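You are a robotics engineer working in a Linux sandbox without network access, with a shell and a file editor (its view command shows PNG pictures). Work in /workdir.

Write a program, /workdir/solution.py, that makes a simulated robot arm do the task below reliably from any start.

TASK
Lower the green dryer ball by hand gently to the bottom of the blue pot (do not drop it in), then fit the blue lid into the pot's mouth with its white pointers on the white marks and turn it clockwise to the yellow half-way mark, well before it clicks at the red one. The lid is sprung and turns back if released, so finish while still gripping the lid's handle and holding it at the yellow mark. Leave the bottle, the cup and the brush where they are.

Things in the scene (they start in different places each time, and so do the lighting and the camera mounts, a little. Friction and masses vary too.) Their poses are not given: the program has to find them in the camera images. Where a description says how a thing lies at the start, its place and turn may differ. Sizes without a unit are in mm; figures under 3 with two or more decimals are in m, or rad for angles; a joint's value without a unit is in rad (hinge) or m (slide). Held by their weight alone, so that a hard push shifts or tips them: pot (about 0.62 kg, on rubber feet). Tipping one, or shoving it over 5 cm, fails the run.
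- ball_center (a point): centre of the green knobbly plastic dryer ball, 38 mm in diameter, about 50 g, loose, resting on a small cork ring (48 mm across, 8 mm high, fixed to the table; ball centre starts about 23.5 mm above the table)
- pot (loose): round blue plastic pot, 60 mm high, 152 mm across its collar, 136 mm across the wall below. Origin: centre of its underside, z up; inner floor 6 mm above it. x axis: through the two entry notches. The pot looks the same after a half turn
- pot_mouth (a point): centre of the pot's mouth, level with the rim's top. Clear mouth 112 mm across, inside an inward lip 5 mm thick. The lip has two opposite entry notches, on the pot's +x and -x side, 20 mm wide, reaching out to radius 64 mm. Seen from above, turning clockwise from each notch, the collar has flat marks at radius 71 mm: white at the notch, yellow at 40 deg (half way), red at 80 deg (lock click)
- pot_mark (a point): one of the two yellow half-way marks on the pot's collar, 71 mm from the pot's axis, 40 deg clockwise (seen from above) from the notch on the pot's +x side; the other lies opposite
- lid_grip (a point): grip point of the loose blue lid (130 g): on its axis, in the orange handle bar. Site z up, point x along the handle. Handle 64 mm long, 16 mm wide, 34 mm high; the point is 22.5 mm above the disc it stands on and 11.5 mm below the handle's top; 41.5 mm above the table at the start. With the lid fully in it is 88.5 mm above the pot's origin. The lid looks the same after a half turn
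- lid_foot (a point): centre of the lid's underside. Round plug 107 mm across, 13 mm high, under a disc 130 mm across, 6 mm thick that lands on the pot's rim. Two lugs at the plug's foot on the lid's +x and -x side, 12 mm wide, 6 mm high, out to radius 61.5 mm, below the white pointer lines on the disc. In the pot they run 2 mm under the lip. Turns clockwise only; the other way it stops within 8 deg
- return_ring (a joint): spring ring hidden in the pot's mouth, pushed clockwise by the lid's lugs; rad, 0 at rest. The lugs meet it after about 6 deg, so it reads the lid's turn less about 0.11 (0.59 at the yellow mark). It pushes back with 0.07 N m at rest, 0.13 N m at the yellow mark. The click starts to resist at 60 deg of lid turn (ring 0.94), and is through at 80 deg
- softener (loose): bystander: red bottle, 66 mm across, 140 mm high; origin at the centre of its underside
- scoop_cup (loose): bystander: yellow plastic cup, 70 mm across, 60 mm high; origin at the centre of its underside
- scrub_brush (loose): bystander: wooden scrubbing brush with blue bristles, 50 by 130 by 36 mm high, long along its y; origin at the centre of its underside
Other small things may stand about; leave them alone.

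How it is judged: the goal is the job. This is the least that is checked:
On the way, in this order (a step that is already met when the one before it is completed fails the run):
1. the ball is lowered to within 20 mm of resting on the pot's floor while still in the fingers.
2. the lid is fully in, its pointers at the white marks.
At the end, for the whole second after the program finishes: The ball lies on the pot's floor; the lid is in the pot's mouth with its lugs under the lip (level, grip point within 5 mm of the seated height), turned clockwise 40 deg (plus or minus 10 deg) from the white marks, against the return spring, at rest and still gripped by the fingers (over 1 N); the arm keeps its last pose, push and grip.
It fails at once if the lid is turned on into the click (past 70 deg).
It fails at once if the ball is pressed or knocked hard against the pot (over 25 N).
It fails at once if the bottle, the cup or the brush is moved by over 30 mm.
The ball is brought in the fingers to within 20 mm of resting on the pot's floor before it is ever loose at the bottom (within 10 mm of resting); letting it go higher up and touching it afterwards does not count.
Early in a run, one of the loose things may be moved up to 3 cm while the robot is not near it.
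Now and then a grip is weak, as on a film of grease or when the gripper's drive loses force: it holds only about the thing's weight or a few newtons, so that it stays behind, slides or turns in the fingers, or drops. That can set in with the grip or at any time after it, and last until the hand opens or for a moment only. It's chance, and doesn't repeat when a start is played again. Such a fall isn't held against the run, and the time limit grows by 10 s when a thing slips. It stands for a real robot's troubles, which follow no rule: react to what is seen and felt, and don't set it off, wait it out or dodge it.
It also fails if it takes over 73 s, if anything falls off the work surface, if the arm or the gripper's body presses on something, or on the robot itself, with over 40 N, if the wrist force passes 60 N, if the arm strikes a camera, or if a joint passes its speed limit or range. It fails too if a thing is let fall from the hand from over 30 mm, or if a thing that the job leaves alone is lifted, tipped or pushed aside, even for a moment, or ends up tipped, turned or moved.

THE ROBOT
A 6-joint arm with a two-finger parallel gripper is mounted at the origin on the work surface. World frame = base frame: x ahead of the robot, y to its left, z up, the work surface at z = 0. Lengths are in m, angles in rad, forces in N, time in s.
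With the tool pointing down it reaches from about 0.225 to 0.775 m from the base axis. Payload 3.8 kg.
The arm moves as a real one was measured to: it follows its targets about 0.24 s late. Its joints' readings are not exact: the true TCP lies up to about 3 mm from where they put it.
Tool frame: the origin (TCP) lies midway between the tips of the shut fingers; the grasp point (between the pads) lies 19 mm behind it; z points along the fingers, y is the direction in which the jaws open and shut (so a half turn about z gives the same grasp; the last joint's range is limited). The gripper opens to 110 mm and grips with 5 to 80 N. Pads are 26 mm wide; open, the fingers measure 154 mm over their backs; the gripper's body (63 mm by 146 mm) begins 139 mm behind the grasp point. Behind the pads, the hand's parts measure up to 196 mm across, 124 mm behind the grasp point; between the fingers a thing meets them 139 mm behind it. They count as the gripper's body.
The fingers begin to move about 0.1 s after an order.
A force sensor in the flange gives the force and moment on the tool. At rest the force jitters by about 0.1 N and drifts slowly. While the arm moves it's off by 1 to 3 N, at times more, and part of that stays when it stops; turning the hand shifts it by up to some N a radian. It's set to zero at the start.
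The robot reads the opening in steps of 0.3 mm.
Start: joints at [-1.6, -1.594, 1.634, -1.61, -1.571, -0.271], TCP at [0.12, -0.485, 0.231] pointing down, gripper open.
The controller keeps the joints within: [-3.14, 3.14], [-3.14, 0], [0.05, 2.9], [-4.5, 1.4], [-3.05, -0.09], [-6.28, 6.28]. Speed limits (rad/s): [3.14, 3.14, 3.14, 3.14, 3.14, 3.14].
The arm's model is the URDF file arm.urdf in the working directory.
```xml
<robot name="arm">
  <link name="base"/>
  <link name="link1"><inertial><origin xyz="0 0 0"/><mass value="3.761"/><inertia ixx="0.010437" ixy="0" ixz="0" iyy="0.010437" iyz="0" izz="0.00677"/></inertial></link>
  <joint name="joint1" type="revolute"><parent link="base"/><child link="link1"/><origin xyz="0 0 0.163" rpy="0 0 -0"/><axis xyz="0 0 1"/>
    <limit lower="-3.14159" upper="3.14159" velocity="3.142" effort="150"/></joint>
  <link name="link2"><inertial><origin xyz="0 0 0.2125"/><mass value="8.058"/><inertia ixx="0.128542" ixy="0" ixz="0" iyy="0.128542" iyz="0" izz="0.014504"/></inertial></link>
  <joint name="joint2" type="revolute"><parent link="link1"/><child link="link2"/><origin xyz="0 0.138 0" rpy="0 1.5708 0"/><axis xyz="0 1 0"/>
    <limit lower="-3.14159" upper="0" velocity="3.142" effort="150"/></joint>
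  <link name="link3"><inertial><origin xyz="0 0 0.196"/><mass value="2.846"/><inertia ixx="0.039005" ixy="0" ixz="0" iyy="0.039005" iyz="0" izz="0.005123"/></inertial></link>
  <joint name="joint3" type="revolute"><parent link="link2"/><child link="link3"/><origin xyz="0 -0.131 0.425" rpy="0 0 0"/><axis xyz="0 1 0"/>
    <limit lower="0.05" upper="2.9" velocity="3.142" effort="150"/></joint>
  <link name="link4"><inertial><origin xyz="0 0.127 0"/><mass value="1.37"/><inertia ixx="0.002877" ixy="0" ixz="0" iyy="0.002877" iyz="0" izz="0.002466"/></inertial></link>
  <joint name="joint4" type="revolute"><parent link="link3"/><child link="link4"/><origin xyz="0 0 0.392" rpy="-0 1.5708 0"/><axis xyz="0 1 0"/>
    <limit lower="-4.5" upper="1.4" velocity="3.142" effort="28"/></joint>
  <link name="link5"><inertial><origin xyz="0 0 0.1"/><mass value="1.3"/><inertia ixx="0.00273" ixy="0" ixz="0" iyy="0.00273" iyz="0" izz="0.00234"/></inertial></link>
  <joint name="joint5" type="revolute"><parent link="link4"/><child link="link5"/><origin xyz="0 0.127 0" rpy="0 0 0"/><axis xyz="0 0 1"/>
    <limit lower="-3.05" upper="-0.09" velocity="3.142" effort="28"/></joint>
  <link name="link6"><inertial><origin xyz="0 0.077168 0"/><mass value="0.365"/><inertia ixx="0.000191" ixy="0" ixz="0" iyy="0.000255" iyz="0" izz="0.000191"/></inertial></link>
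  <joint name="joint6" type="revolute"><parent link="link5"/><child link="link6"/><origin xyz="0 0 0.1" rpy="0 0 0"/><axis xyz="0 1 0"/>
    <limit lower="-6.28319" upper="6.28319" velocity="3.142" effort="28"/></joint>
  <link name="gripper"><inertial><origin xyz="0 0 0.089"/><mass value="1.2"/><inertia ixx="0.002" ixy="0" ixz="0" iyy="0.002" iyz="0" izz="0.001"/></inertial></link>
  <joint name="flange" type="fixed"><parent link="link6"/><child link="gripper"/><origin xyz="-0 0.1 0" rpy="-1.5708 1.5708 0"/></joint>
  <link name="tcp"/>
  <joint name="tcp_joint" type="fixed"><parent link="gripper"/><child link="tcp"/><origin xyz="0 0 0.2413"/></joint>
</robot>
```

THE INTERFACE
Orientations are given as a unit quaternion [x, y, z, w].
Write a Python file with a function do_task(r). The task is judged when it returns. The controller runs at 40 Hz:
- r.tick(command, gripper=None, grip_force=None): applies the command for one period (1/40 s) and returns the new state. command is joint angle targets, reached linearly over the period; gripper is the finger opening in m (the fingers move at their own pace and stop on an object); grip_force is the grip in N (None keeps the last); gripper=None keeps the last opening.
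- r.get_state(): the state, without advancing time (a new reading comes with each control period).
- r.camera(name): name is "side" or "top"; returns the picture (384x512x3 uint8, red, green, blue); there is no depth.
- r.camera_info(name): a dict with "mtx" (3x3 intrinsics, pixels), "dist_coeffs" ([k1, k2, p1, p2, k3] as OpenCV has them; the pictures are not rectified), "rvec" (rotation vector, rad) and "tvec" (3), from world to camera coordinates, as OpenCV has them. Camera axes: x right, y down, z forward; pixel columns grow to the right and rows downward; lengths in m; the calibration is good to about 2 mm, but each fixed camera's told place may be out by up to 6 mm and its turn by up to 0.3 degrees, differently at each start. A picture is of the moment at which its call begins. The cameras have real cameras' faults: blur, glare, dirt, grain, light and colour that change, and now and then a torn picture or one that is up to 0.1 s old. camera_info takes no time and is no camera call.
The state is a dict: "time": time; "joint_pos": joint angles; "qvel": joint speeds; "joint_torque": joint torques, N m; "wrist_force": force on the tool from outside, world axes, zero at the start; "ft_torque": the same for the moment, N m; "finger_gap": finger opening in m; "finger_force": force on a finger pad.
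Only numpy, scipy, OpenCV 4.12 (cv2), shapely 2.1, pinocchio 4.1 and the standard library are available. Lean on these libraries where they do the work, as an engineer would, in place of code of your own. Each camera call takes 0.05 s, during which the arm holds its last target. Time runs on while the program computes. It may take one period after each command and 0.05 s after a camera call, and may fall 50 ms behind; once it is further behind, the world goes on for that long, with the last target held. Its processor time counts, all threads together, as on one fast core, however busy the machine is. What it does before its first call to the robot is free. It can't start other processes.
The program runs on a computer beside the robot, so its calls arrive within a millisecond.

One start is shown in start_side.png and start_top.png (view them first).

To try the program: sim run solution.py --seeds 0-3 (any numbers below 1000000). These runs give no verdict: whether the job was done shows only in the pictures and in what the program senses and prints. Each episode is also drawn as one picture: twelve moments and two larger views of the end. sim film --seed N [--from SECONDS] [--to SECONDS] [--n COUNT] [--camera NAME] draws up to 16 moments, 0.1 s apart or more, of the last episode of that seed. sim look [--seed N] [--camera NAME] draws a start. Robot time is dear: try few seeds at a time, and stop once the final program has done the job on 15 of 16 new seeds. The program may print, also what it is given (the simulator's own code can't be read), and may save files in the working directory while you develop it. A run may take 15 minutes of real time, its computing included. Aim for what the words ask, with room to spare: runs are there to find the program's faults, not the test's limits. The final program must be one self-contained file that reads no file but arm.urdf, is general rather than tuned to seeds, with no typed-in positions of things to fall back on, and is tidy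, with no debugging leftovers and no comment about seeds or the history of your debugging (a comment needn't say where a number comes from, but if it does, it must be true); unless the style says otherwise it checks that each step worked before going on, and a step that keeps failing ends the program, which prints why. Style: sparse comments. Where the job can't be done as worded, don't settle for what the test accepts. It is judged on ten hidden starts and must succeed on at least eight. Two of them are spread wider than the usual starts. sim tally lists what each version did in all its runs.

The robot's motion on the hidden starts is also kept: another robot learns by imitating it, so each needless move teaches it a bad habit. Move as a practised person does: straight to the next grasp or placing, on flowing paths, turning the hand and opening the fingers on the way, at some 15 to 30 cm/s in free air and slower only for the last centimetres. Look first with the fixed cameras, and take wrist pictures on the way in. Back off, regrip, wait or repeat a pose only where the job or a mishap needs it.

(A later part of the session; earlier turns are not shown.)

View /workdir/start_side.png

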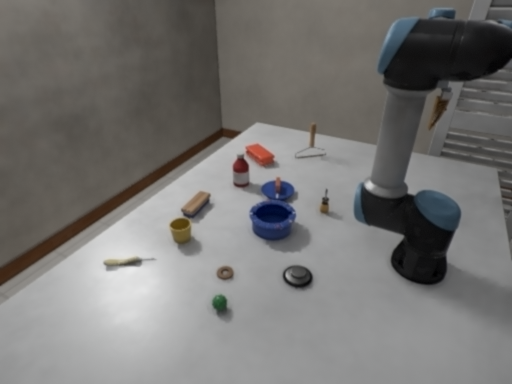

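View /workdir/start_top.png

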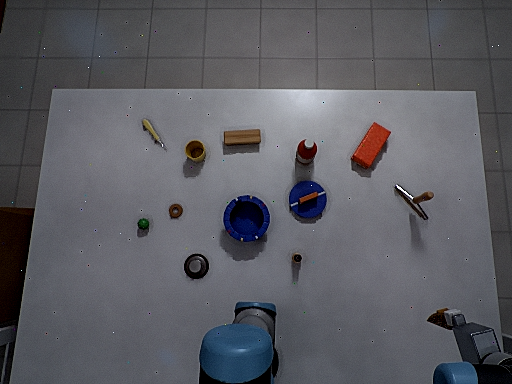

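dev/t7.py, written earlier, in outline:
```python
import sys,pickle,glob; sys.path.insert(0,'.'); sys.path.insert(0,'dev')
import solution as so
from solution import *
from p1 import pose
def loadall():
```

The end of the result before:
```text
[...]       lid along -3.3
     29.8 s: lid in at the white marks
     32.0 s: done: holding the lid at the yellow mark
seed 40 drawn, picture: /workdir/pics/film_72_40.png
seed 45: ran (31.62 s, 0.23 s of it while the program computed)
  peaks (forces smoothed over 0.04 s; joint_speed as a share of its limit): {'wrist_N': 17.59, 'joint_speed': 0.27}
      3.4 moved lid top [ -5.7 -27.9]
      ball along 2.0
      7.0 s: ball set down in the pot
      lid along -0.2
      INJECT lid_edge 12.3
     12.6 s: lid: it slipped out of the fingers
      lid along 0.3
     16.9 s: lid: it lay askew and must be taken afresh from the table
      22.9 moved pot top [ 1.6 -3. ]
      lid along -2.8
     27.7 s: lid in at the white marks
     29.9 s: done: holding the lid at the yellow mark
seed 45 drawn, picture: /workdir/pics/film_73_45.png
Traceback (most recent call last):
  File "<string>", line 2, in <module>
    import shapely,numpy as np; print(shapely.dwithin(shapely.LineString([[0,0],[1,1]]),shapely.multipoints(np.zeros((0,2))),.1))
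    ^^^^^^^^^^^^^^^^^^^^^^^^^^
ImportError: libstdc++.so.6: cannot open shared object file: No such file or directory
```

```bash
cd /workdir; cat > dev/t16.py <<'E'
import sys; sys.path.insert(0,'dev')
from t7 import *
try: print(shapely.dwithin(shapely.LineString([[0,0],[1,1]]),shapely.multipoints(np.zeros((0,2))),.1))
except Exception as e: print('ERR',e)
try: print(shapely.dwithin(shapely.LineString([[0,0],[0,0]]),shapely.multipoints(np.ones((3,2))*.01),.1))
except Exception as e: print('ERR',e)
o=[]
for s in range(3,46):
    d=pickle.load(open(f'dev/data/r{s}.pkl','rb')); P=d['pics']
    class A(Arm):
        i=0
        def __init__(s): s.model=pin.buildModelFromUrdf('arm.urdf'); s.data=s.model.createData(); s.tcp=s.model.getFrameId('tcp')
        def picture(s,n): s.i+=1; s.state=P[s.i-1][1]; return P[s.i-1][2]
        def camera_info(s,n): return d['info'][n]
    a=A(); S=Scene(a,a); y0=(S.pot.yaw,S.lid.yaw); m=np.zeros(2)
    for k in range(6,min(15,len(P))):
        v=S.look(P[k][0])
        if P[k][0]=='top':
            S.follow(S.lid,v); S.follow(S.pot,v); m=np.maximum(m,[abs(np.degrees(nearest_half_turn(t.yaw,y)-y)) for t,y in zip((S.pot,S.lid),y0)])
    o.append([*m,len(S.bottle.geoms)])
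print(np.array(o).T)
E
python3 dev/t16.py
```

```text
False
True
[[  0.    0.    0.    0.    0.    0.    0.    0.    0.    0.    0.    0.    0.    0.5   0.    0.    0.    0.    0.    0.    0.    0.    0.    0.    0.    0.    0.    0.    0.5   0.    0.    0.
    0.    0.    0.    0.5   0.    0.    0.    0.5   0.    0.    0. ]
 [  0.    0.    0.    0.    0.    0.    0.    0.    0.5   0.    0.5   0.5   0.    0.    0.5   0.5   0.    0.    0.    0.    0.    0.    0.    0.    0.    0.    0.    0.    0.    0.    0.    0.
    0.5   0.    0.    0.    0.    0.5   0.5   0.    0.    0.    0. ]
 [166.  285.  269.  264.  246.  290.  222.  259.  241.  289.  271.  239.  281.  278.  251.  260.  262.  257.  280.  292.  317.  256.  288.  276.  257.  466.  167.  269.  273.  213.  263.  261.
  274.  121.   28.  263.   47.  263.   62.  324.  278.  209.  218. ]]
```

```bash
cd /workdir; cat > dev/t17.py <<'E'
import sys; sys.path.insert(0,'dev')
from t7 import *
T=[];C=[]
for s in range(3,46):
    d=pickle.load(open(f'dev/data/r{s}.pkl','rb')); P=d['pics']; top=View(Camera(d['info']['top']),np.median([P[i][2] for i in range(3)],0))
    p=top.search_pot()[0]; l=top.search_lid(beyond(p,.12))[0]
    top.maps['crimson']=top.maps['red']-np.maximum(top.maps['yellow'],0)
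    red=ring_mean(top.plan('crimson',.09,.03,.12),0,.008)*(beyond(l,.05)&beyond(p,.07)); m=red>.7
    n,lab,st,_=cv2.connectedComponentsWithStats(m.astype(np.uint8)); C.append((s,sorted(st[1:,4].tolist())[::-1]))
    if s in(37,39,41,36,28,3,11,18,29,44,8,14):
        im=np.clip(sample(top.rgb,top.camera.project(at(TABLE,.09)))*170,0,255).astype(np.uint8)[...,::-1].copy()
        cv2.drawContours(im,cv2.findContours(m.astype(np.uint8),0,1)[0],-1,(0,255,0)); T.append(im[::-1,::-1])
print(C); cv2.imwrite('/tmp/z.png',np.vstack([np.hstack(T[i:i+4]) for i in range(0,12,4)]))
E
python3 dev/t17.py
```

View /tmp/z.png

```text
[(3, [270, 4, 1, 1]), (4, [1152, 276, 68, 7]), (5, [1139, 274]), (6, [1153, 275, 1]), (7, [291, 5]), (8, [1214, 283, 1]), (9, [1121, 255]), (10, [1137, 261]), (11, [1079, 248]), (12, [1149, 285]), (13, [1162, 268, 4]), (14, [1093, 257]), (15, [1069, 275, 5]), (16, [1126, 281]), (17, [1139, 258]), (18, [1103, 264]), (19, [1241, 259, 77, 3]), (20, [1152, 254]), (21, [1182, 276, 1]), (22, [1145, 292, 23, 10]), (23, [1097, 284, 110, 41, 38, 35, 20, 19]), (24, [1127, 257, 6, 2]), (25, [1054, 293]), (26, [1147, 270]), (27, [268, 85, 11, 8]), (28, [1093, 272, 190, 18, 15]), (29, [1119, 255, 14]), (30, [265, 6]), (31, [272, 8]), (32, [1181, 273, 64]), (33, [1135, 249]), (34, [1095, 256, 14]), (35, [1166, 261]), (36, [235, 15]), (37, [1210, 263, 39, 35, 14]), (38, [1072, 263, 4]), (39, [1064]), (40, [1134, 265]), (41, [1132, 205, 52, 49]), (42, [1092, 298, 76, 4]), (43, [1129, 270]), (44, [267]), (45, [1123, 257])]
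```

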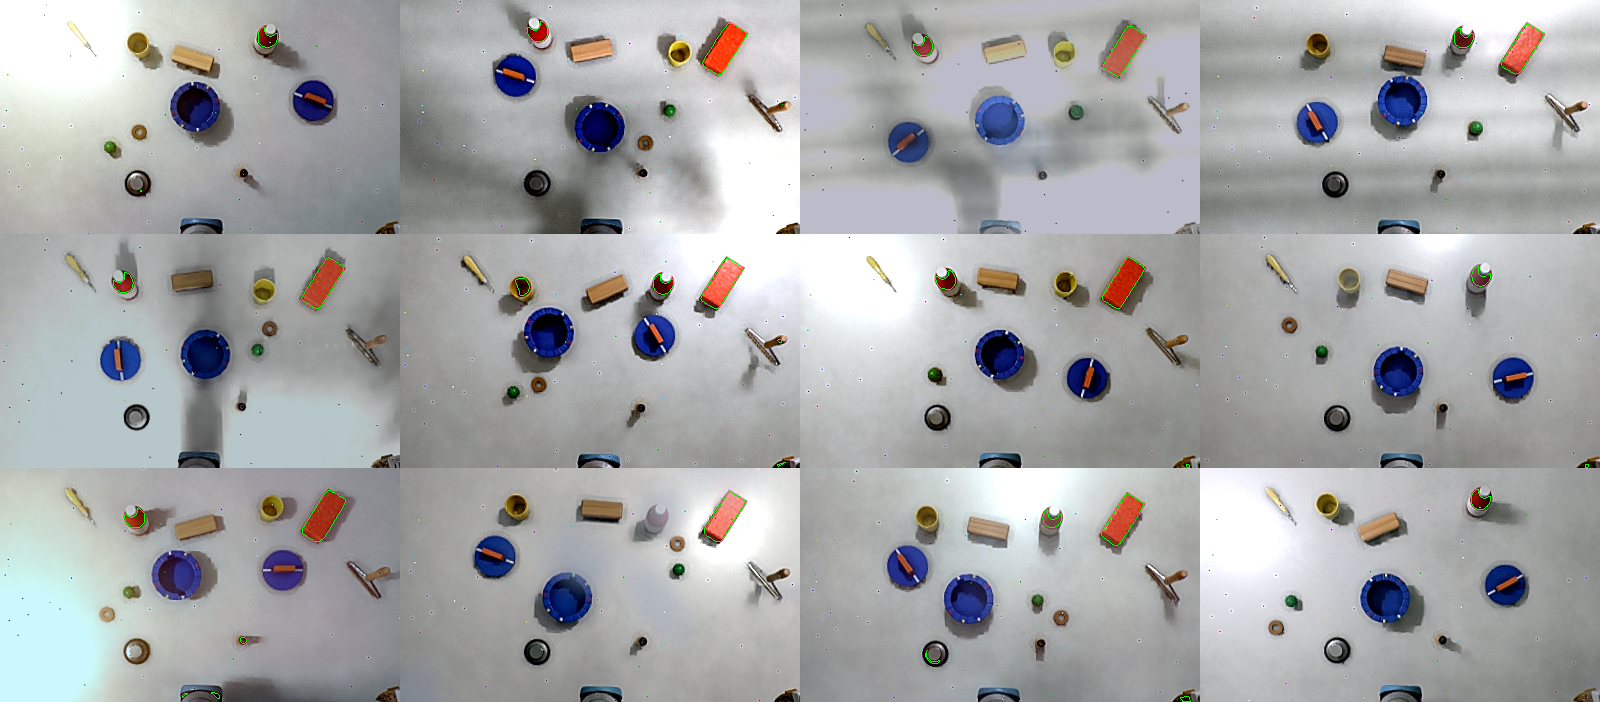

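```bash
cd /workdir && cat -n solution.py
```

```bash
cd /workdir && cat dev/t17.py; sim tally
```

```text
     1	"""Lower the dryer ball into the pot, fit the lid and hold it at the half-way mark."""
     2	from collections import deque, namedtuple
     3	
     4	import cv2
     5	import numpy as np
     6	import pinocchio as pin
     7	import shapely
     8	from scipy.ndimage import gaussian_filter1d, map_coordinates
     9	
    10	cv2.setNumThreads(1)
    11	
    12	DT = 1 / 40
    13	FAST, DOWN, NEAR = 0.27, 0.18, 0.06  # m/s
    14	TURN_RATE, TWIST_RATE = 1.4, 0.6  # rad/s
    15	TRIES = 5
    16	BASE_BERTH = 0.31  # paths keep this far from the base's axis
    17	RELEASE_OPENING = 0.048
    18	
    19	POT_RIM, POT_FLOOR, MOUTH, COLLAR = 0.060, 0.006, 0.056, 0.076
    20	PLUG, PLUG_DEPTH, DISC, DISC_TOP, HANDLE_TOP = 0.0535, 0.013, 0.065, 0.019, 0.053
    21	TURN = np.radians(41)  # the yellow mark is at 40, and the pot tends to follow by about 1
    22	BALL_RADIUS = 0.019
    23	OVER_LOW, OVER_BOTTLE = 0.105, 0.165  # heights at which a load passes over things
    24	HOVER = 0.025  # of the lid's foot above the rim, for the last look
    25	WRIST_HEIGHT = 0.3413  # from the TCP up to the last joint
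    26	LID_DROOP = 0.0015  # measured: the held lid looks this much lower than the arm puts it
    27	FOOT_LEVER = 0.35  # measured: sensed moment per newton of sideways push on the lid's foot
    28	
    29	Grip = namedtuple("Grip", "width opening force z radius")
    30	BALL_GRIP = Grip(width=0.036, opening=0.068, force=8.0, z=0.0115, radius=BALL_RADIUS)
    31	LID_GRIP = Grip(width=0.015, opening=0.048, force=50.0, z=0.026, radius=DISC)
    32	Touch = namedtuple("Touch", "z wrench")
    33	
    34	
    35	class Failed(Exception):
    36	    """The job cannot be finished."""
    37	
    38	
    39	class Mishap(Exception):
    40	    """Something that another try can put right."""
    41	
    42	
    43	def unit(angle):
    44	    return np.stack([np.cos(angle), np.sin(angle)], -1)
    45	
    46	
    47	def heading(v):
    48	    return np.arctan2(v[1], v[0])
    49	
    50	
    51	def at(xy, z):
    52	    xy = np.asarray(xy, float)
    53	    return np.concatenate([xy, np.full(xy.shape[:-1] + (1,), z)], -1)
    54	
    55	
    56	def nearest_half_turn(angle, reference):
    57	    return reference + (angle - reference + np.pi / 2) % np.pi - np.pi / 2
    58	
    59	
    60	def square_grid(xs, ys):
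    61	    return np.stack(np.meshgrid(xs, ys, indexing="ij"), -1)
    62	
    63	
    64	# ---------------------------------------------------------------- vision
    65	
    66	CIRCLE = unit(np.linspace(0, 2 * np.pi, 48, endpoint=False))
    67	ROUND = np.radians(np.arange(0, 360, 0.5))
    68	CELL = 0.003
    69	TABLE = square_grid(np.arange(0.15, 0.85, CELL), np.arange(-0.6, 0.6, CELL))
    70	
    71	
    72	def solid(*circles):
    73	    return np.vstack([at(radius * CIRCLE, z) for radius, z in circles])
    74	
    75	
    76	# A model is a union of convex solids; `z` is the height of its reference point.
    77	Model = namedtuple("Model", "name parts z colour edge")
    78	BALL = Model("ball", [solid(*(BALL_RADIUS * unit(np.linspace(-1.4, 1.4, 9)) + [0, 0.02]))],
    79	             0.02, "green", "green")
    80	POT = Model("pot", [solid((COLLAR, POT_RIM), (COLLAR, 0.055)), solid((0.068, 0.055), (0.068, 0))],
    81	            POT_RIM, "blue", "dark")
    82	LID = Model("lid", [solid((DISC, DISC_TOP), (DISC, PLUG_DEPTH)), solid((PLUG, PLUG_DEPTH), (PLUG, 0))],
    83	            DISC_TOP, "blue", "dark")
    84	CAP = Model("wrist cap", [solid((0.035, 0.052), (0.039, 0.032))], 0.045, "cyan", "cyan")
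    85	
    86	
    87	def sample(image, uv):
    88	    pixels = np.asarray(uv, np.float32).reshape(-1, uv.shape[-2], 2)
    89	    values = cv2.remap(image, pixels, None, cv2.INTER_LINEAR, borderMode=cv2.BORDER_REPLICATE)
    90	    return values.reshape(uv.shape[:-1] + image.shape[2:])
    91	
    92	
    93	def ring_mean(plan, inner, outer):
    94	    n = int(outer / CELL) + 1
    95	    radius = np.hypot(*np.mgrid[-n:n + 1, -n:n + 1]) * CELL
    96	    kernel = ((radius >= inner) & (radius <= outer)).astype(np.float32)
    97	    return cv2.filter2D(plan, -1, kernel / kernel.sum())
    98	
    99	
   100	def beyond(xy, radius):
   101	    return np.linalg.norm(TABLE - xy, axis=-1) > radius
   102	
   103	
   104	def best_place(score):
   105	    return TABLE[np.unravel_index(score.argmax(), score.shape)].copy(), score.max()
   106	
   107	
   108	class Camera:
   109	    def __init__(self, info):
   110	        self.mtx = np.array(info["mtx"], float)
   111	        self.dist = np.ravel(info["dist_coeffs"]).astype(float)
   112	        self.rot = cv2.Rodrigues(np.array(info["rvec"], float))[0]
   113	        self.pos = -self.rot.T @ np.ravel(info["tvec"])
   114	
   115	    def project(self, points):
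   116	        x, y, z = np.moveaxis((points - self.pos) @ self.rot.T, -1, 0)
   117	        x, y = x / z, y / z
   118	        k1, k2, p1, p2, k3 = self.dist
   119	        r2 = x * x + y * y
   120	        radial = 1 + r2 * (k1 + r2 * (k2 + r2 * k3))
   121	        u = x * radial + 2 * p1 * x * y + p2 * (r2 + 2 * x * x)
   122	        v = y * radial + 2 * p2 * x * y + p1 * (r2 + 2 * y * y)
   123	        return np.stack([u, v], -1) * self.mtx.diagonal()[:2] + self.mtx[:2, 2]
   124	
   125	    def on_plane(self, uv, z):
   126	        ray = self.rot.T @ np.append(cv2.undistortPoints(uv.reshape(1, 1, 2), self.mtx, self.dist), 1)
   127	        return (self.pos + ray * (z - self.pos[2]) / ray[2])[:2]
   128	
   129	    def outline(self, model, origin, count=96):
   130	        """Evenly spaced pixels on the model's silhouette, and the outward normals there."""
   131	        hulls = [shapely.Polygon(cv2.convexHull(np.float32(self.project(part + origin)))[:, 0])
   132	                 for part in model.parts]
   133	        border = shapely.orient_polygons(shapely.union_all(hulls)).exterior
   134	        uv = shapely.get_coordinates(border.interpolate(np.arange(count) / count, normalized=True))
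   135	        along = np.roll(uv, -1, 0) - np.roll(uv, 1, 0)
   136	        return uv, along[:, ::-1] * [1, -1] / np.linalg.norm(along, axis=1, keepdims=True)
   137	
   138	
   139	class View:
   140	    """A picture, white-balanced on the table."""
   141	
   142	    def __init__(self, camera, picture):
   143	        self.camera = camera
   144	        picture = picture.astype(np.float32)
   145	        table = sample(picture, camera.project(at(TABLE[30:-30:8, 50:-50:8], 0)))
   146	        self.rgb = picture / np.maximum(np.median(table.reshape(-1, 3), 0), 1)
   147	        r, g, b = cv2.split(self.rgb)
   148	        total = r + g + b + 0.3
   149	        self.maps = {
   150	            "blue": np.maximum(b - np.maximum(r, g), 0) / total,
   151	            "green": np.maximum(g - np.maximum(r, b), 0) / total,
   152	            "red": (r - np.maximum(g, b)) / total,
   153	            "yellow": (np.minimum(r, g) - b) / total,
   154	            "cyan": (b - r) / total,
   155	            "dark": -(0.3 * r + 0.6 * g + 0.1 * b) ** 2,
   156	        }
   157	
   158	    def plan(self, colour, z, low=0.02, high=0.12):
   159	        """How much of a colour each cell of the table shows at height z, from 0 to 1."""
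   160	        tint = sample(cv2.medianBlur(self.maps[colour], 3), self.camera.project(at(TABLE, z)))
   161	        return np.clip((tint - low) / (high - low), 0, 1)
   162	
   163	    def search_ball(self):
   164	        green = self.plan("green", BALL.z, 0.0)
   165	        return best_place(ring_mean(green, 0, 0.016) - ring_mean(green, 0.026, 0.036))
   166	
   167	    def search_lid(self, allowed=True):
   168	        blue = self.plan("blue", DISC_TOP, 0.01, 0.08)
   169	        disc = ring_mean(blue, 0.040, 0.062)
   170	        handle = np.minimum(1.5 * ring_mean(self.plan("red", 0.04), 0, 0.012), disc)
   171	        return best_place(allowed * (disc - 0.5 * ring_mean(blue, 0.07, 0.08) + handle) / 2)
   172	
   173	    def search_pot(self):
   174	        blue = self.plan("blue", POT_RIM)
   175	        handle = ring_mean(self.plan("red", HANDLE_TOP), 0, 0.02)
   176	        return best_place(ring_mean(blue, 0.058, 0.074) - 0.5 * ring_mean(blue, 0.082, 0.092) - handle)
   177	
   178	    def locate(self, model, guess, reach, z=0.0, half=None, ignore=()):
   179	        """Find the model's outline within `reach` of a guess, then fit it, or its far or near half.
   180	
   181	        Returns its place and the share of the fitted outline that was seen."""
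   182	        camera, tint = self.camera, self.maps[model.colour].copy()
   183	        for polygon in ignore:
   184	            cv2.fillPoly(tint, [np.int32(np.round(polygon))], np.nan)
   185	
   186	        def contrast(uv, normal):
   187	            inside, outside = sample(tint, uv - 1.5 * normal), sample(tint, uv + 1.5 * normal)
   188	            return (inside - outside) / (np.abs(inside) + np.abs(outside) + 0.1)
   189	
   190	        def pixel(xy):
   191	            return camera.project(at(xy, z + model.z))
   192	
   193	        steps = np.arange(-reach, reach + 1e-6, 0.0025)
   194	        places = guess + square_grid(steps, steps).reshape(-1, 2)
   195	        uv, normal = camera.outline(model, at(guess, z))
   196	        score = contrast(uv + (pixel(places) - pixel(guess))[:, None], normal)
   197	        xy = places[np.nansum(np.clip(score, -0.1, 0.45), 1).argmax()]
   198	        for span in (2.0, 1.5):
   199	            uv, normal = camera.outline(model, at(xy, z))
   200	            if half:
   201	                keep = (normal[:, 1] < 0) == (half == "far")
   202	                uv, normal = uv[keep], normal[keep]
   203	            coloured = contrast(uv, normal) > 0.16
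   204	            offset, found = self.edges(model.edge, uv, normal, span)
   205	            found &= coloured
   206	            # Unknowns: the shift in the picture, and how much blur swells the outline.
   207	            design = np.c_[normal, np.ones(len(uv))]
   208	            damping = np.diag([0.05, 0.05, 1e4 if half else 1])
   209	            weight = found * 1.0
   210	            for _ in range(6):
   211	                fit = np.linalg.solve(design.T * weight @ design + damping, design.T * weight @ offset)
   212	                miss = offset - design @ fit
   213	                weight = found / (1 + (miss / 0.3) ** 2)
   214	            xy = camera.on_plane(pixel(xy) + fit[:2], z + model.z)
   215	        return xy, np.mean(coloured & (~found | (np.abs(miss) < 1)))
   216	
   217	    def edges(self, name, uv, normal, span):
   218	        """Distance along each normal to the steepest fall, and whether there is a clear one."""
   219	        s = np.arange(-span - 2, span + 2.01, 0.25)
   220	        u, v = np.moveaxis(uv[:, None] + s[:, None] * normal[:, None], -1, 0)
   221	        profile = map_coordinates(self.maps[name], [v, u], prefilter=False, mode="nearest")
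   222	        fall = -gaussian_filter1d(profile, 1.6, order=1)[:, 7:-7]
   223	        i = fall[:, 1:-1].argmax(1) + 1
   224	        before, peak, after = (fall[np.arange(len(i)), i + k] for k in (-1, 0, 1))
   225	        vertex = np.clip(0.5 * (before - after) / np.minimum(before - 2 * peak + after, -1e-9), -1, 1)
   226	        clear = (peak >= np.maximum(before, after)) & (peak > 0.2 * np.percentile(peak, 75))
   227	        return s[7 + i] + 0.25 * vertex, clear
   228	
   229	    def round_profile(self, xy, radii, z):
   230	        """Small light spots and small red spots round a circle."""
   231	        points = at(xy + radii[:, None, None] * unit(ROUND), z)
   232	        r, g, b = sample(self.rgb, self.camera.project(points)).mean(0).T
   233	        profiles = np.array([r + g, 2 * r - g - b])
   234	        return gaussian_filter1d(profiles, 4, mode="wrap") - gaussian_filter1d(profiles, 16, mode="wrap")
   235	
   236	    def pot_yaw(self, xy, near=None):
   237	        """The yaw that best fits the marks; with `near`, one close to it, from the marks facing the camera."""
   238	        light, red = self.round_profile(xy, np.linspace(0.067, 0.073, 7), POT_RIM)
   239	        if near is not None:
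   240	            light, red = np.array([light, red]) * (np.cos(ROUND - heading(self.camera.pos[:2] - xy)) > 0.35)
   241	        score = light + np.roll(light, 80) + np.roll(red, 160)  # in half degrees
   242	        score += np.roll(score, 360)
   243	        if near is not None:
   244	            score[np.cos(ROUND - near) < np.cos(0.3)] = -np.inf
   245	        return ROUND[score.argmax()]
   246	
   247	    def lid_yaw(self, xy):
   248	        light, _ = self.round_profile(xy, np.linspace(0.038, 0.060, 12), DISC_TOP)
   249	        return ROUND[(light + np.roll(light, 360)).argmax()]
   250	
   251	
   252	class Thing:
   253	    def __init__(self, model, xy):
   254	        self.model, self.xy, self.yaw = model, xy, 0.0
   255	        self.z = 0.0  # height of what it rests on
   256	        self.side_offset = None  # where the side camera puts it, less xy
   257	
   258	
   259	class Scene:
   260	    """Places are kept as the top camera sees them; `error` is that less the arm's own reckoning."""
   261	
   262	    def __init__(self, r, arm):
   263	        self.arm = arm
   264	        self.cameras = {name: Camera(r.camera_info(name)) for name in ("top", "side")}
   265	        top, side = self.look("top", steady=True), self.look("side", steady=True)
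   266	        self.pot = self.first_sight(top, POT, *top.search_pot())
   267	        self.lid = self.first_sight(top, LID, *top.search_lid(beyond(self.pot.xy, 0.12) & beyond(0, 0.25)))
   268	        self.lid.yaw, self.pot.yaw = top.lid_yaw(self.lid.xy), top.pot_yaw(self.pot.xy)
   269	        usual = self.compare_cameras(side)
   270	        guess, score = top.search_ball()
   271	        if score > 0.3:
   272	            self.ball = self.first_sight(top, BALL, guess, score)
   273	            xy, seen = self.from_side(self.ball, side, usual, 0.0125)
   274	            self.ball.side_offset = usual + (xy - self.ball.xy) * (seen > 0.8)
   275	        else:
   276	            self.ball = self.first_sight(side, BALL, *side.search_ball())
   277	            self.ball.xy, self.ball.side_offset = self.ball.xy - usual, usual
   278	        self.map_obstacles(top)
   279	
   280	    def look(self, name, steady=False):
   281	        """One picture or, if `steady`, the median of three."""
   282	        picture = self.arm.picture(name)
   283	        if steady:
   284	            a, b = self.arm.picture(name), self.arm.picture(name)
   285	            picture = np.clip(picture, np.minimum(a, b), np.maximum(a, b))
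   286	        return View(self.cameras[name], picture)
   287	
   288	    @staticmethod
   289	    def first_sight(view, model, guess, score):
   290	        if score < 0.15:
   291	            raise Failed(f"the {model.name} is not to be seen")
   292	        xy, seen = view.locate(model, guess, 0.01)
   293	        return Thing(model, xy if seen > 0.3 else guess)
< truncated lines 294-614 >
...range(TRIES):
   615	            try:
   616	                return step()
   617	            except Mishap as mishap:
   618	                self.say(f"{thing.model.name}: {mishap}")
   619	                self.recover(thing, grip)
   620	        raise Failed(f"the {thing.model.name} could not be placed in {TRIES} tries")
   621	
   622	    def route(self, xy, yaw, below=0.0, radius=0.06, lean=0.0):
   623	        """Rise clear of things, with a load that hangs `below` the TCP; returns the way on to above xy."""
   624	        arm = self.arm
   625	        z = self.scene.pass_height([arm.lead[:2], xy], radius) + below
   626	        if arm.lead[2] < z - 0.02:
   627	            arm.move(DOWN, z=z - 0.02)
   628	        poses = arm.line(arm.pose(xy, z, yaw, lean), FAST)
   629	        climb = arm.lead[2] + DOWN * DT * np.arange(1, len(poses) + 1)
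   630	        poses[:, 2] = np.maximum(poses[:, 2], np.minimum(climb, z))
   631	        reach = np.linalg.norm(poses[:, :2], axis=1, keepdims=True)
   632	        if len(poses):
   633	            poses[:, :2] *= np.maximum(min(BASE_BERTH, reach[0, 0], reach[-1, 0]) / reach, 1)
   634	        return poses
   635	
   636	    def approach(self, thing, poses):
   637	        """Cross to a thing, looking on the way whether it is still where it was."""
   638	        self.arm.follow(poses[:-10])
   639	        top = self.scene.review()
   640	        if thing is self.scene.ball:
   641	            self.scene.follow(thing, top)
   642	        self.arm.follow(poses[-10:])
   643	        self.scene.follow(thing, self.scene.look("side"))
   644	
   645	    def reach_for(self, thing, grip, yaw):
   646	        arm, scene = self.arm, self.scene
   647	        arm.opening, z, yaw = grip.opening, thing.z + grip.z, arm.easiest_yaw(yaw, thing.xy)
   648	        if np.linalg.norm(arm.lead[:2] - scene.place(thing)) > 0.012 or abs(arm.lead[3] - yaw) > 0.2:
   649	            self.approach(thing, self.route(scene.place(thing), yaw, below=thing.z))
   650	        over = min(max(z + 0.06, OVER_LOW - 0.015), arm.lead[2])
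   651	        if arm.lower((DOWN, dict(xy=scene.place(thing), z=over, yaw=yaw)), (DOWN, dict(z=min(z + 0.02, over))),
   652	                     (NEAR, dict(z=z)), limit=6.0, tolerance=0.002):
   653	            arm.move(NEAR, z=arm.lead[2] + 0.04)
   654	            self.grasp = None
   655	            raise Mishap("the fingers met something on the way down")
   656	
   657	    def take(self, thing, grip):
   658	        """Close on a thing and mind the grip from then on."""
   659	        arm, scene = self.arm, self.scene
   660	        self.grasp = arm.lead
   661	        if not arm.close(grip):
   662	            raise Mishap("the fingers did not close on it")
   663	        scene.review()
   664	        pads = unit(self.grasp[3])
   665	        self.along = np.clip((scene.place(thing) - self.grasp[:2]) @ pads, -0.015, 0.015)
   666	        thing.xy, thing.yaw = self.grasp[:2] + self.along * pads + scene.error, self.grasp[3]
   667	        lifted = self.grip_faltered = False
   668	
   669	        def watch():
   670	            nonlocal lifted
   671	            lifted |= arm.position()[2] > self.grasp[2] + 0.02
   672	            self.grip_faltered |= not arm.holds_firmly(grip)
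   673	            if not arm.holds(grip):
   674	                raise Mishap("it slipped out of the fingers")
   675	            if self.grip_faltered and not lifted:
   676	                raise Mishap("the grip is weak")
   677	
   678	        arm.watch = watch
   679	        away = thing.xy - scene.pot.xy
   680	        under_collar = COLLAR + grip.radius + 0.005 - np.linalg.norm(away)
   681	        if under_collar > 0 and not thing.z:
   682	            thing.xy = thing.xy + under_collar * unit(heading(away))
   683	            self.grasp = arm.pose(arm.lead[:2] + under_collar * unit(heading(away)))
   684	            arm.move(NEAR, xy=self.grasp[:2], z=grip.z + 0.012)
   685	
   686	    def hand_over(self, xy, yaw):
   687	        """Where the TCP must be for the held thing to be over xy."""
   688	        return xy - self.along * unit(yaw)
   689	
   690	    def recover(self, thing, grip):
   691	        """Leave the thing standing free, with its place known."""
   692	        arm, scene = self.arm, self.scene
   693	        arm.watch = None
   694	        at_grasp = self.grasp is not None and np.linalg.norm(arm.position()[:2] - self.grasp[:2]) < 0.02
   695	        if at_grasp:
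   696	            arm.lead = arm.pose(self.grasp[:2], yaw=self.grasp[3])
   697	        if not arm.holds(grip):
   698	            arm.opening = RELEASE_OPENING
   699	        arm.brake()
   700	        if arm.holds(grip):
   701	            if thing is scene.lid and (thing.z or not at_grasp):
   702	                thing.xy, thing.yaw, thing.z = self.lid_stand, arm.lead[3], 0.0
   703	                arm.follow(self.route(self.hand_over(scene.place(thing), thing.yaw), thing.yaw,
   704	                                      grip.z + 0.025, grip.radius))
   705	            z = thing.z + grip.z
   706	            arm.lower((DOWN, dict(z=min(z + 0.035, arm.lead[2]))), (0.015, dict(z=z)), tolerance=0.001)
   707	            known = arm.holds(grip) and abs(arm.state["finger_gap"] - grip.width) < 0.005
   708	            arm.open(RELEASE_OPENING if thing.z else grip.opening)
   709	            if known and not thing.z:
   710	                return
   711	        elif at_grasp and not thing.z:
   712	            arm.move(DOWN, z=max(arm.lead[2], OVER_LOW - 0.015))
   713	            arm.settle(0.01)
   714	            if scene.follow(thing, scene.look("side")):
   715	                return
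   716	        self.find_again(thing)
   717	
   718	    def find_again(self, thing):
   719	        """Draw back until the top camera shows the thing lying still."""
   720	        arm, last = self.arm, None
   721	        arm.move(DOWN, z=max(arm.lead[2], OVER_LOW))
   722	        way_back = self.route(self.home[:2], arm.lead[3], below=0.06)
   723	        for _ in range(60):
   724	            if self.scene.search(thing):
   725	                if last is not None and np.linalg.norm(thing.xy - last) < 0.0015:
   726	                    return
   727	                last = thing.xy
   728	                arm.wait(0.3)
   729	            else:
   730	                arm.follow(way_back[:12])
   731	                way_back = way_back[12:]
   732	        raise Failed(f"the dropped {thing.model.name} is not to be seen lying still")
   733	
   734	    def put_ball_in(self):
   735	        arm, scene = self.arm, self.scene
   736	        if scene.ball.z:
   737	            self.fetch_ball_from_pot()
   738	        else:
   739	            # With the jaws along the side camera's line of sight, closing takes up its larger error.
   740	            self.reach_for(scene.ball, BALL_GRIP, scene.free_yaw(scene.ball.xy, scene.sight_line + np.pi / 2))
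   741	            self.take(scene.ball, BALL_GRIP)
   742	        self.approach(scene.pot, self.route(self.hand_over(scene.place(scene.pot), arm.lead[3]),
   743	                                            arm.lead[3], BALL_GRIP.z))
   744	        self.lower_ball()
   745	        arm.open(RELEASE_OPENING)
   746	        scene.review()
   747	        self.error_at_pot = scene.error
   748	        self.say("ball set down in the pot")
   749	
   750	    def lower_ball(self):
   751	        arm, scene = self.arm, self.scene
   752	        rest, over = BALL_GRIP.z + POT_FLOOR, OVER_LOW - 0.015
   753	        for _ in range(2):
   754	            # A ball taken from its ring sits higher in the fingers, so feel on past the usual height.
   755	            touch = arm.lower((DOWN, dict(xy=self.hand_over(scene.place(scene.pot), arm.lead[3]), z=over)),
   756	                              (0.13, dict(z=rest + 0.025)), (0.05, dict(z=rest + 0.004)),
   757	                              (0.008, dict(z=rest - 0.007)), limit=2.5)
   758	            if touch is None or touch.z < rest + 0.02:
   759	                return
   760	            self.say("the hand met something on the way into the pot")
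   761	            arm.move(DOWN, z=OVER_LOW + BALL_GRIP.z)
   762	            arm.settle(0.01)
   763	            scene.follow(scene.pot, scene.look("side"))
   764	        raise Failed("the hand cannot get down to the pot's floor")
   765	
   766	    def fetch_ball_from_pot(self):
   767	        """Take up a ball that fell in, leaning the hand to reach under the lip."""
   768	        arm, scene = self.arm, self.scene
   769	        centre, out = scene.place(scene.pot), scene.ball.xy - scene.pot.xy
   770	        distance = np.linalg.norm(out)
   771	        yaw = arm.easiest_yaw(heading(out), centre) if distance > 0.01 else arm.lead[3]
   772	        lean = -np.sign(out @ unit(yaw)) * np.arctan(max(distance - 0.024, 0) / 0.04)
   773	        entry = centre + out * min(0.018 / distance, 1)
   774	        arm.opening, z = RELEASE_OPENING, POT_FLOOR + BALL_GRIP.z + 0.001
   775	        arm.follow(self.route(entry, yaw, lean=lean))
   776	        if arm.lower((DOWN, dict(z=POT_RIM)), (0.04, dict(z=z)),
   777	                     (0.04, dict(xy=centre + out * min(0.037 / distance, 1))), limit=5.0, tolerance=0.001):
   778	            arm.move(NEAR, xy=entry, z=POT_RIM)
   779	            self.grasp = None
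   780	            raise Mishap("the fingers met something in the pot")
   781	        self.take(scene.ball, BALL_GRIP)
   782	        arm.move(NEAR, xy=entry, z=z + 0.01)
   783	
   784	    def put_lid_on(self):
   785	        arm, scene = self.arm, self.scene
   786	        lid = scene.lid
   787	        self.reach_for(lid, LID_GRIP, lid.yaw)
   788	        self.take(lid, LID_GRIP)
   789	        if lid.z:
   790	            raise Mishap("it lay askew and must be taken afresh from the table")
   791	        self.lid_stand = lid.xy
   792	        scene.error = self.error_at_pot
   793	        yaw = arm.easiest_yaw(scene.pot.yaw, scene.pot.xy)
   794	        arm.follow(self.route(self.hand_over(scene.place(scene.pot), yaw), yaw, LID_GRIP.z, LID_GRIP.radius))
   795	        arm.move(DOWN, z=LID_GRIP.z + POT_RIM + HOVER)
   796	        arm.settle(0.0008)
   797	        self.seat_lid(self.sight_mouth(), yaw)
   798	        self.say("lid in at the white marks")
   799	        self.turn_lid()
   800	
   801	    def sight_mouth(self):
   802	        """Compare the hovering lid with the pot. Returns where the lid's axis should go."""
   803	        arm, scene = self.arm, self.scene
   804	        side = scene.look("side", steady=True)
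   805	        tcp = arm.position()
   806	        axis = tcp[:2] + self.along * unit(arm.lead[3])
   807	        scene.follow(scene.pot, side, half="near")
   808	        by_top = scene.place(scene.pot)
   809	        if scene.rim_offset is None:
   810	            return by_top
   811	        offset = scene.error + scene.rim_offset
   812	        xy, seen = side.locate(LID, axis + offset, 0.025, tcp[2] - LID_GRIP.z - LID_DROOP, half="far")
   813	        shift = xy - offset - axis
   814	        if seen < 0.35:
   815	            return by_top
   816	        if shift @ unit(scene.sight_line) < -0.008 or np.linalg.norm(shift) > 0.015:  # sunk looks nearer
   817	            if self.grip_faltered or not self.lid_doubted:
   818	                self.lid_doubted = True
   819	                raise Mishap("it has shifted in the fingers")
   820	            return by_top
   821	        return scene.blend(by_top, by_top - shift, across=0.85, along=0.6)
   822	
   823	    def seat_lid(self, axis, yaw):
   824	        """Lower the lid in; where it catches, ease it away from that side."""
   825	        arm = self.arm
   826	        rim = LID_GRIP.z + POT_RIM
   827	        seat = rim - PLUG_DEPTH
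   828	        legs = [(NEAR, dict(xy=self.hand_over(axis, yaw), z=rim + 0.01, yaw=yaw)), (0.03, dict(z=rim + 0.002))]
   829	        for _ in range(7):
   830	            touch = arm.lower(*legs, (0.018, dict(z=seat + 0.003)), (0.007, dict(z=seat - 0.004)))
   831	            if touch is None or touch.z < seat + 0.003:
   832	                return
   833	            if self.grip_faltered or touch.z > rim + 0.004:
   834	                raise Mishap("it has shifted in the fingers")
   835	            force, moment = touch.wrench[:3], touch.wrench[3:]
   836	            moment = moment + np.cross([0, 0, FOOT_LEVER], force)
   837	            side = np.array([-moment[1], moment[0]]) / force[2] - self.along * unit(yaw)
   838	            if touch.z > rim - 0.003:
   839	                self.say("the lid caught on the rim")
   840	                axis = axis - 0.0028 * unit(heading(side))
   841	            else:
   842	                self.say("a lug caught under the notch")
   843	                axis = axis - 0.0017 * np.sign(side @ unit(yaw)) * unit(yaw)
   844	            arm.move(0.015, xy=self.hand_over(axis, yaw), z=touch.z + 0.0035)
   845	            legs = []
   846	        raise Mishap("it does not go into the mouth")
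   847	
   848	    def twist(self, yaw, firmly=True):
   849	        """Turn the lid about its own axis and come to rest. Returns whether the grip held."""
   850	        arm = self.arm
   851	        axis = arm.lead[:2] + self.along * unit(arm.lead[3])
   852	        yaws = np.linspace(arm.lead[3], yaw, int(abs(yaw - arm.lead[3]) / (TWIST_RATE * DT)) + 2)[1:]
   853	        for angle in np.pad(yaws, (0, 30), "edge"):
   854	            if firmly and not arm.holds_firmly(LID_GRIP):
   855	                return False
   856	            arm.step(arm.pose(self.hand_over(axis, angle), yaw=angle))
   857	        return True
   858	
   859	    def turn_lid(self):
   860	        arm, scene = self.arm, self.scene
   861	        arm.watch, white = None, arm.lead[3]
   862	        self.along = 0.5 * (self.along + (scene.place(scene.pot) - arm.lead[:2]) @ unit(white))
   863	        for _ in range(TRIES):
   864	            if self.twist(white - TURN):
   865	                dragged = scene.pot_dragged()
   866	                if dragged > np.radians(5.5):
   867	                    self.say("the pot has turned along, making up for it")
   868	                    self.twist(white - TURN - min(dragged, np.radians(7)))
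   869	                arm.wait(0.25)
   870	                if arm.holds_firmly(LID_GRIP):
   871	                    return
   872	            self.say("lid: the grip is weak, gripping afresh at the white marks")
   873	            if arm.lead[3] != white:
   874	                self.twist(white, firmly=False)
   875	            arm.open(LID_GRIP.opening)
   876	            arm.close(LID_GRIP)
   877	        raise Failed("the grip on the lid's handle stays weak")
   878	
   879	
   880	def do_task(r):
   881	    try:
   882	        Job(r).run()
   883	    except Failed as reason:
   884	        print(f"Stopped: {reason}")
```

```text
import sys; sys.path.insert(0,'dev')
from t7 import *
T=[];C=[]
for s in range(3,46):
    d=pickle.load(open(f'dev/data/r{s}.pkl','rb')); P=d['pics']; top=View(Camera(d['info']['top']),np.median([P[i][2] for i in range(3)],0))
    p=top.search_pot()[0]; l=top.search_lid(beyond(p,.12))[0]
    top.maps['crimson']=top.maps['red']-np.maximum(top.maps['yellow'],0)
    red=ring_mean(top.plan('crimson',.09,.03,.12),0,.008)*(beyond(l,.05)&beyond(p,.07)); m=red>.7
    n,lab,st,_=cv2.connectedComponentsWithStats(m.astype(np.uint8)); C.append((s,sorted(st[1:,4].tolist())[::-1]))
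    if s in(37,39,41,36,28,3,11,18,29,44,8,14):
        im=np.clip(sample(top.rgb,top.camera.project(at(TABLE,.09)))*170,0,255).astype(np.uint8)[...,::-1].copy()
        cv2.drawContours(im,cv2.findContours(m.astype(np.uint8),0,1)[0],-1,(0,255,0)); T.append(im[::-1,::-1])
print(C); cv2.imwrite('/tmp/z.png',np.vstack([np.hstack(T[i:i+4]) for i in range(0,12,4)]))
versions 1-10: 60 runs
version 11, dev/_run.py: 1 runs, on seeds 34; peak wrist force 10 N, highest fall 75 mm, largest shift of a thing to be left alone 0 mm
version 12, dev/_run.py: 1 runs, on seeds 35; peak wrist force 11 N, highest fall 65 mm, largest shift of a thing to be left alone 0 mm
version 13, dev/_run.py: 1 runs, on seeds 36; peak wrist force 26 N, highest fall 17 mm, largest shift of a thing to be left alone 0 mm
version 14, dev/_run.py: 1 runs, on seeds 37; peak wrist force 8 N, highest fall 0 mm, largest shift of a thing to be left alone 0 mm
version 15, dev/_run.py: 1 runs, on seeds 38; peak wrist force 9 N, highest fall 0 mm, largest shift of a thing to be left alone 0 mm
version 16, dev/_run.py: 1 runs, on seeds 39; peak wrist force 17 N, highest fall 1 mm, largest shift of a thing to be left alone 0 mm
version 17, dev/_run.py: 1 runs, on seeds 40; peak wrist force 42 N, highest fall 23 mm, largest shift of a thing to be left alone 16 mm
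version 18, dev/_run.py: 1 runs, on seeds 41; peak wrist force 14 N, highest fall 2 mm, largest shift of a thing to be left alone 0 mm
version 19, dev/_run.py: 1 runs, on seeds 42; peak wrist force 15 N, highest fall 15 mm, largest shift of a thing to be left alone 0 mm
version 20, dev/_run.py: 1 runs, on seeds 43; peak wrist force 8 N, highest fall 0 mm, largest shift of a thing to be left alone 0 mm
version 21, dev/_run.py: 1 runs, on seeds 44; peak wrist force 11 N, highest fall 0 mm, largest shift of a thing to be left alone 0 mm
version 22, dev/_run.py: 2 runs, on seeds 40,45; peak wrist force 18 N, highest fall 29 mm, largest shift of a thing to be left alone 0 mm
The program as it stands hasn't run.
```

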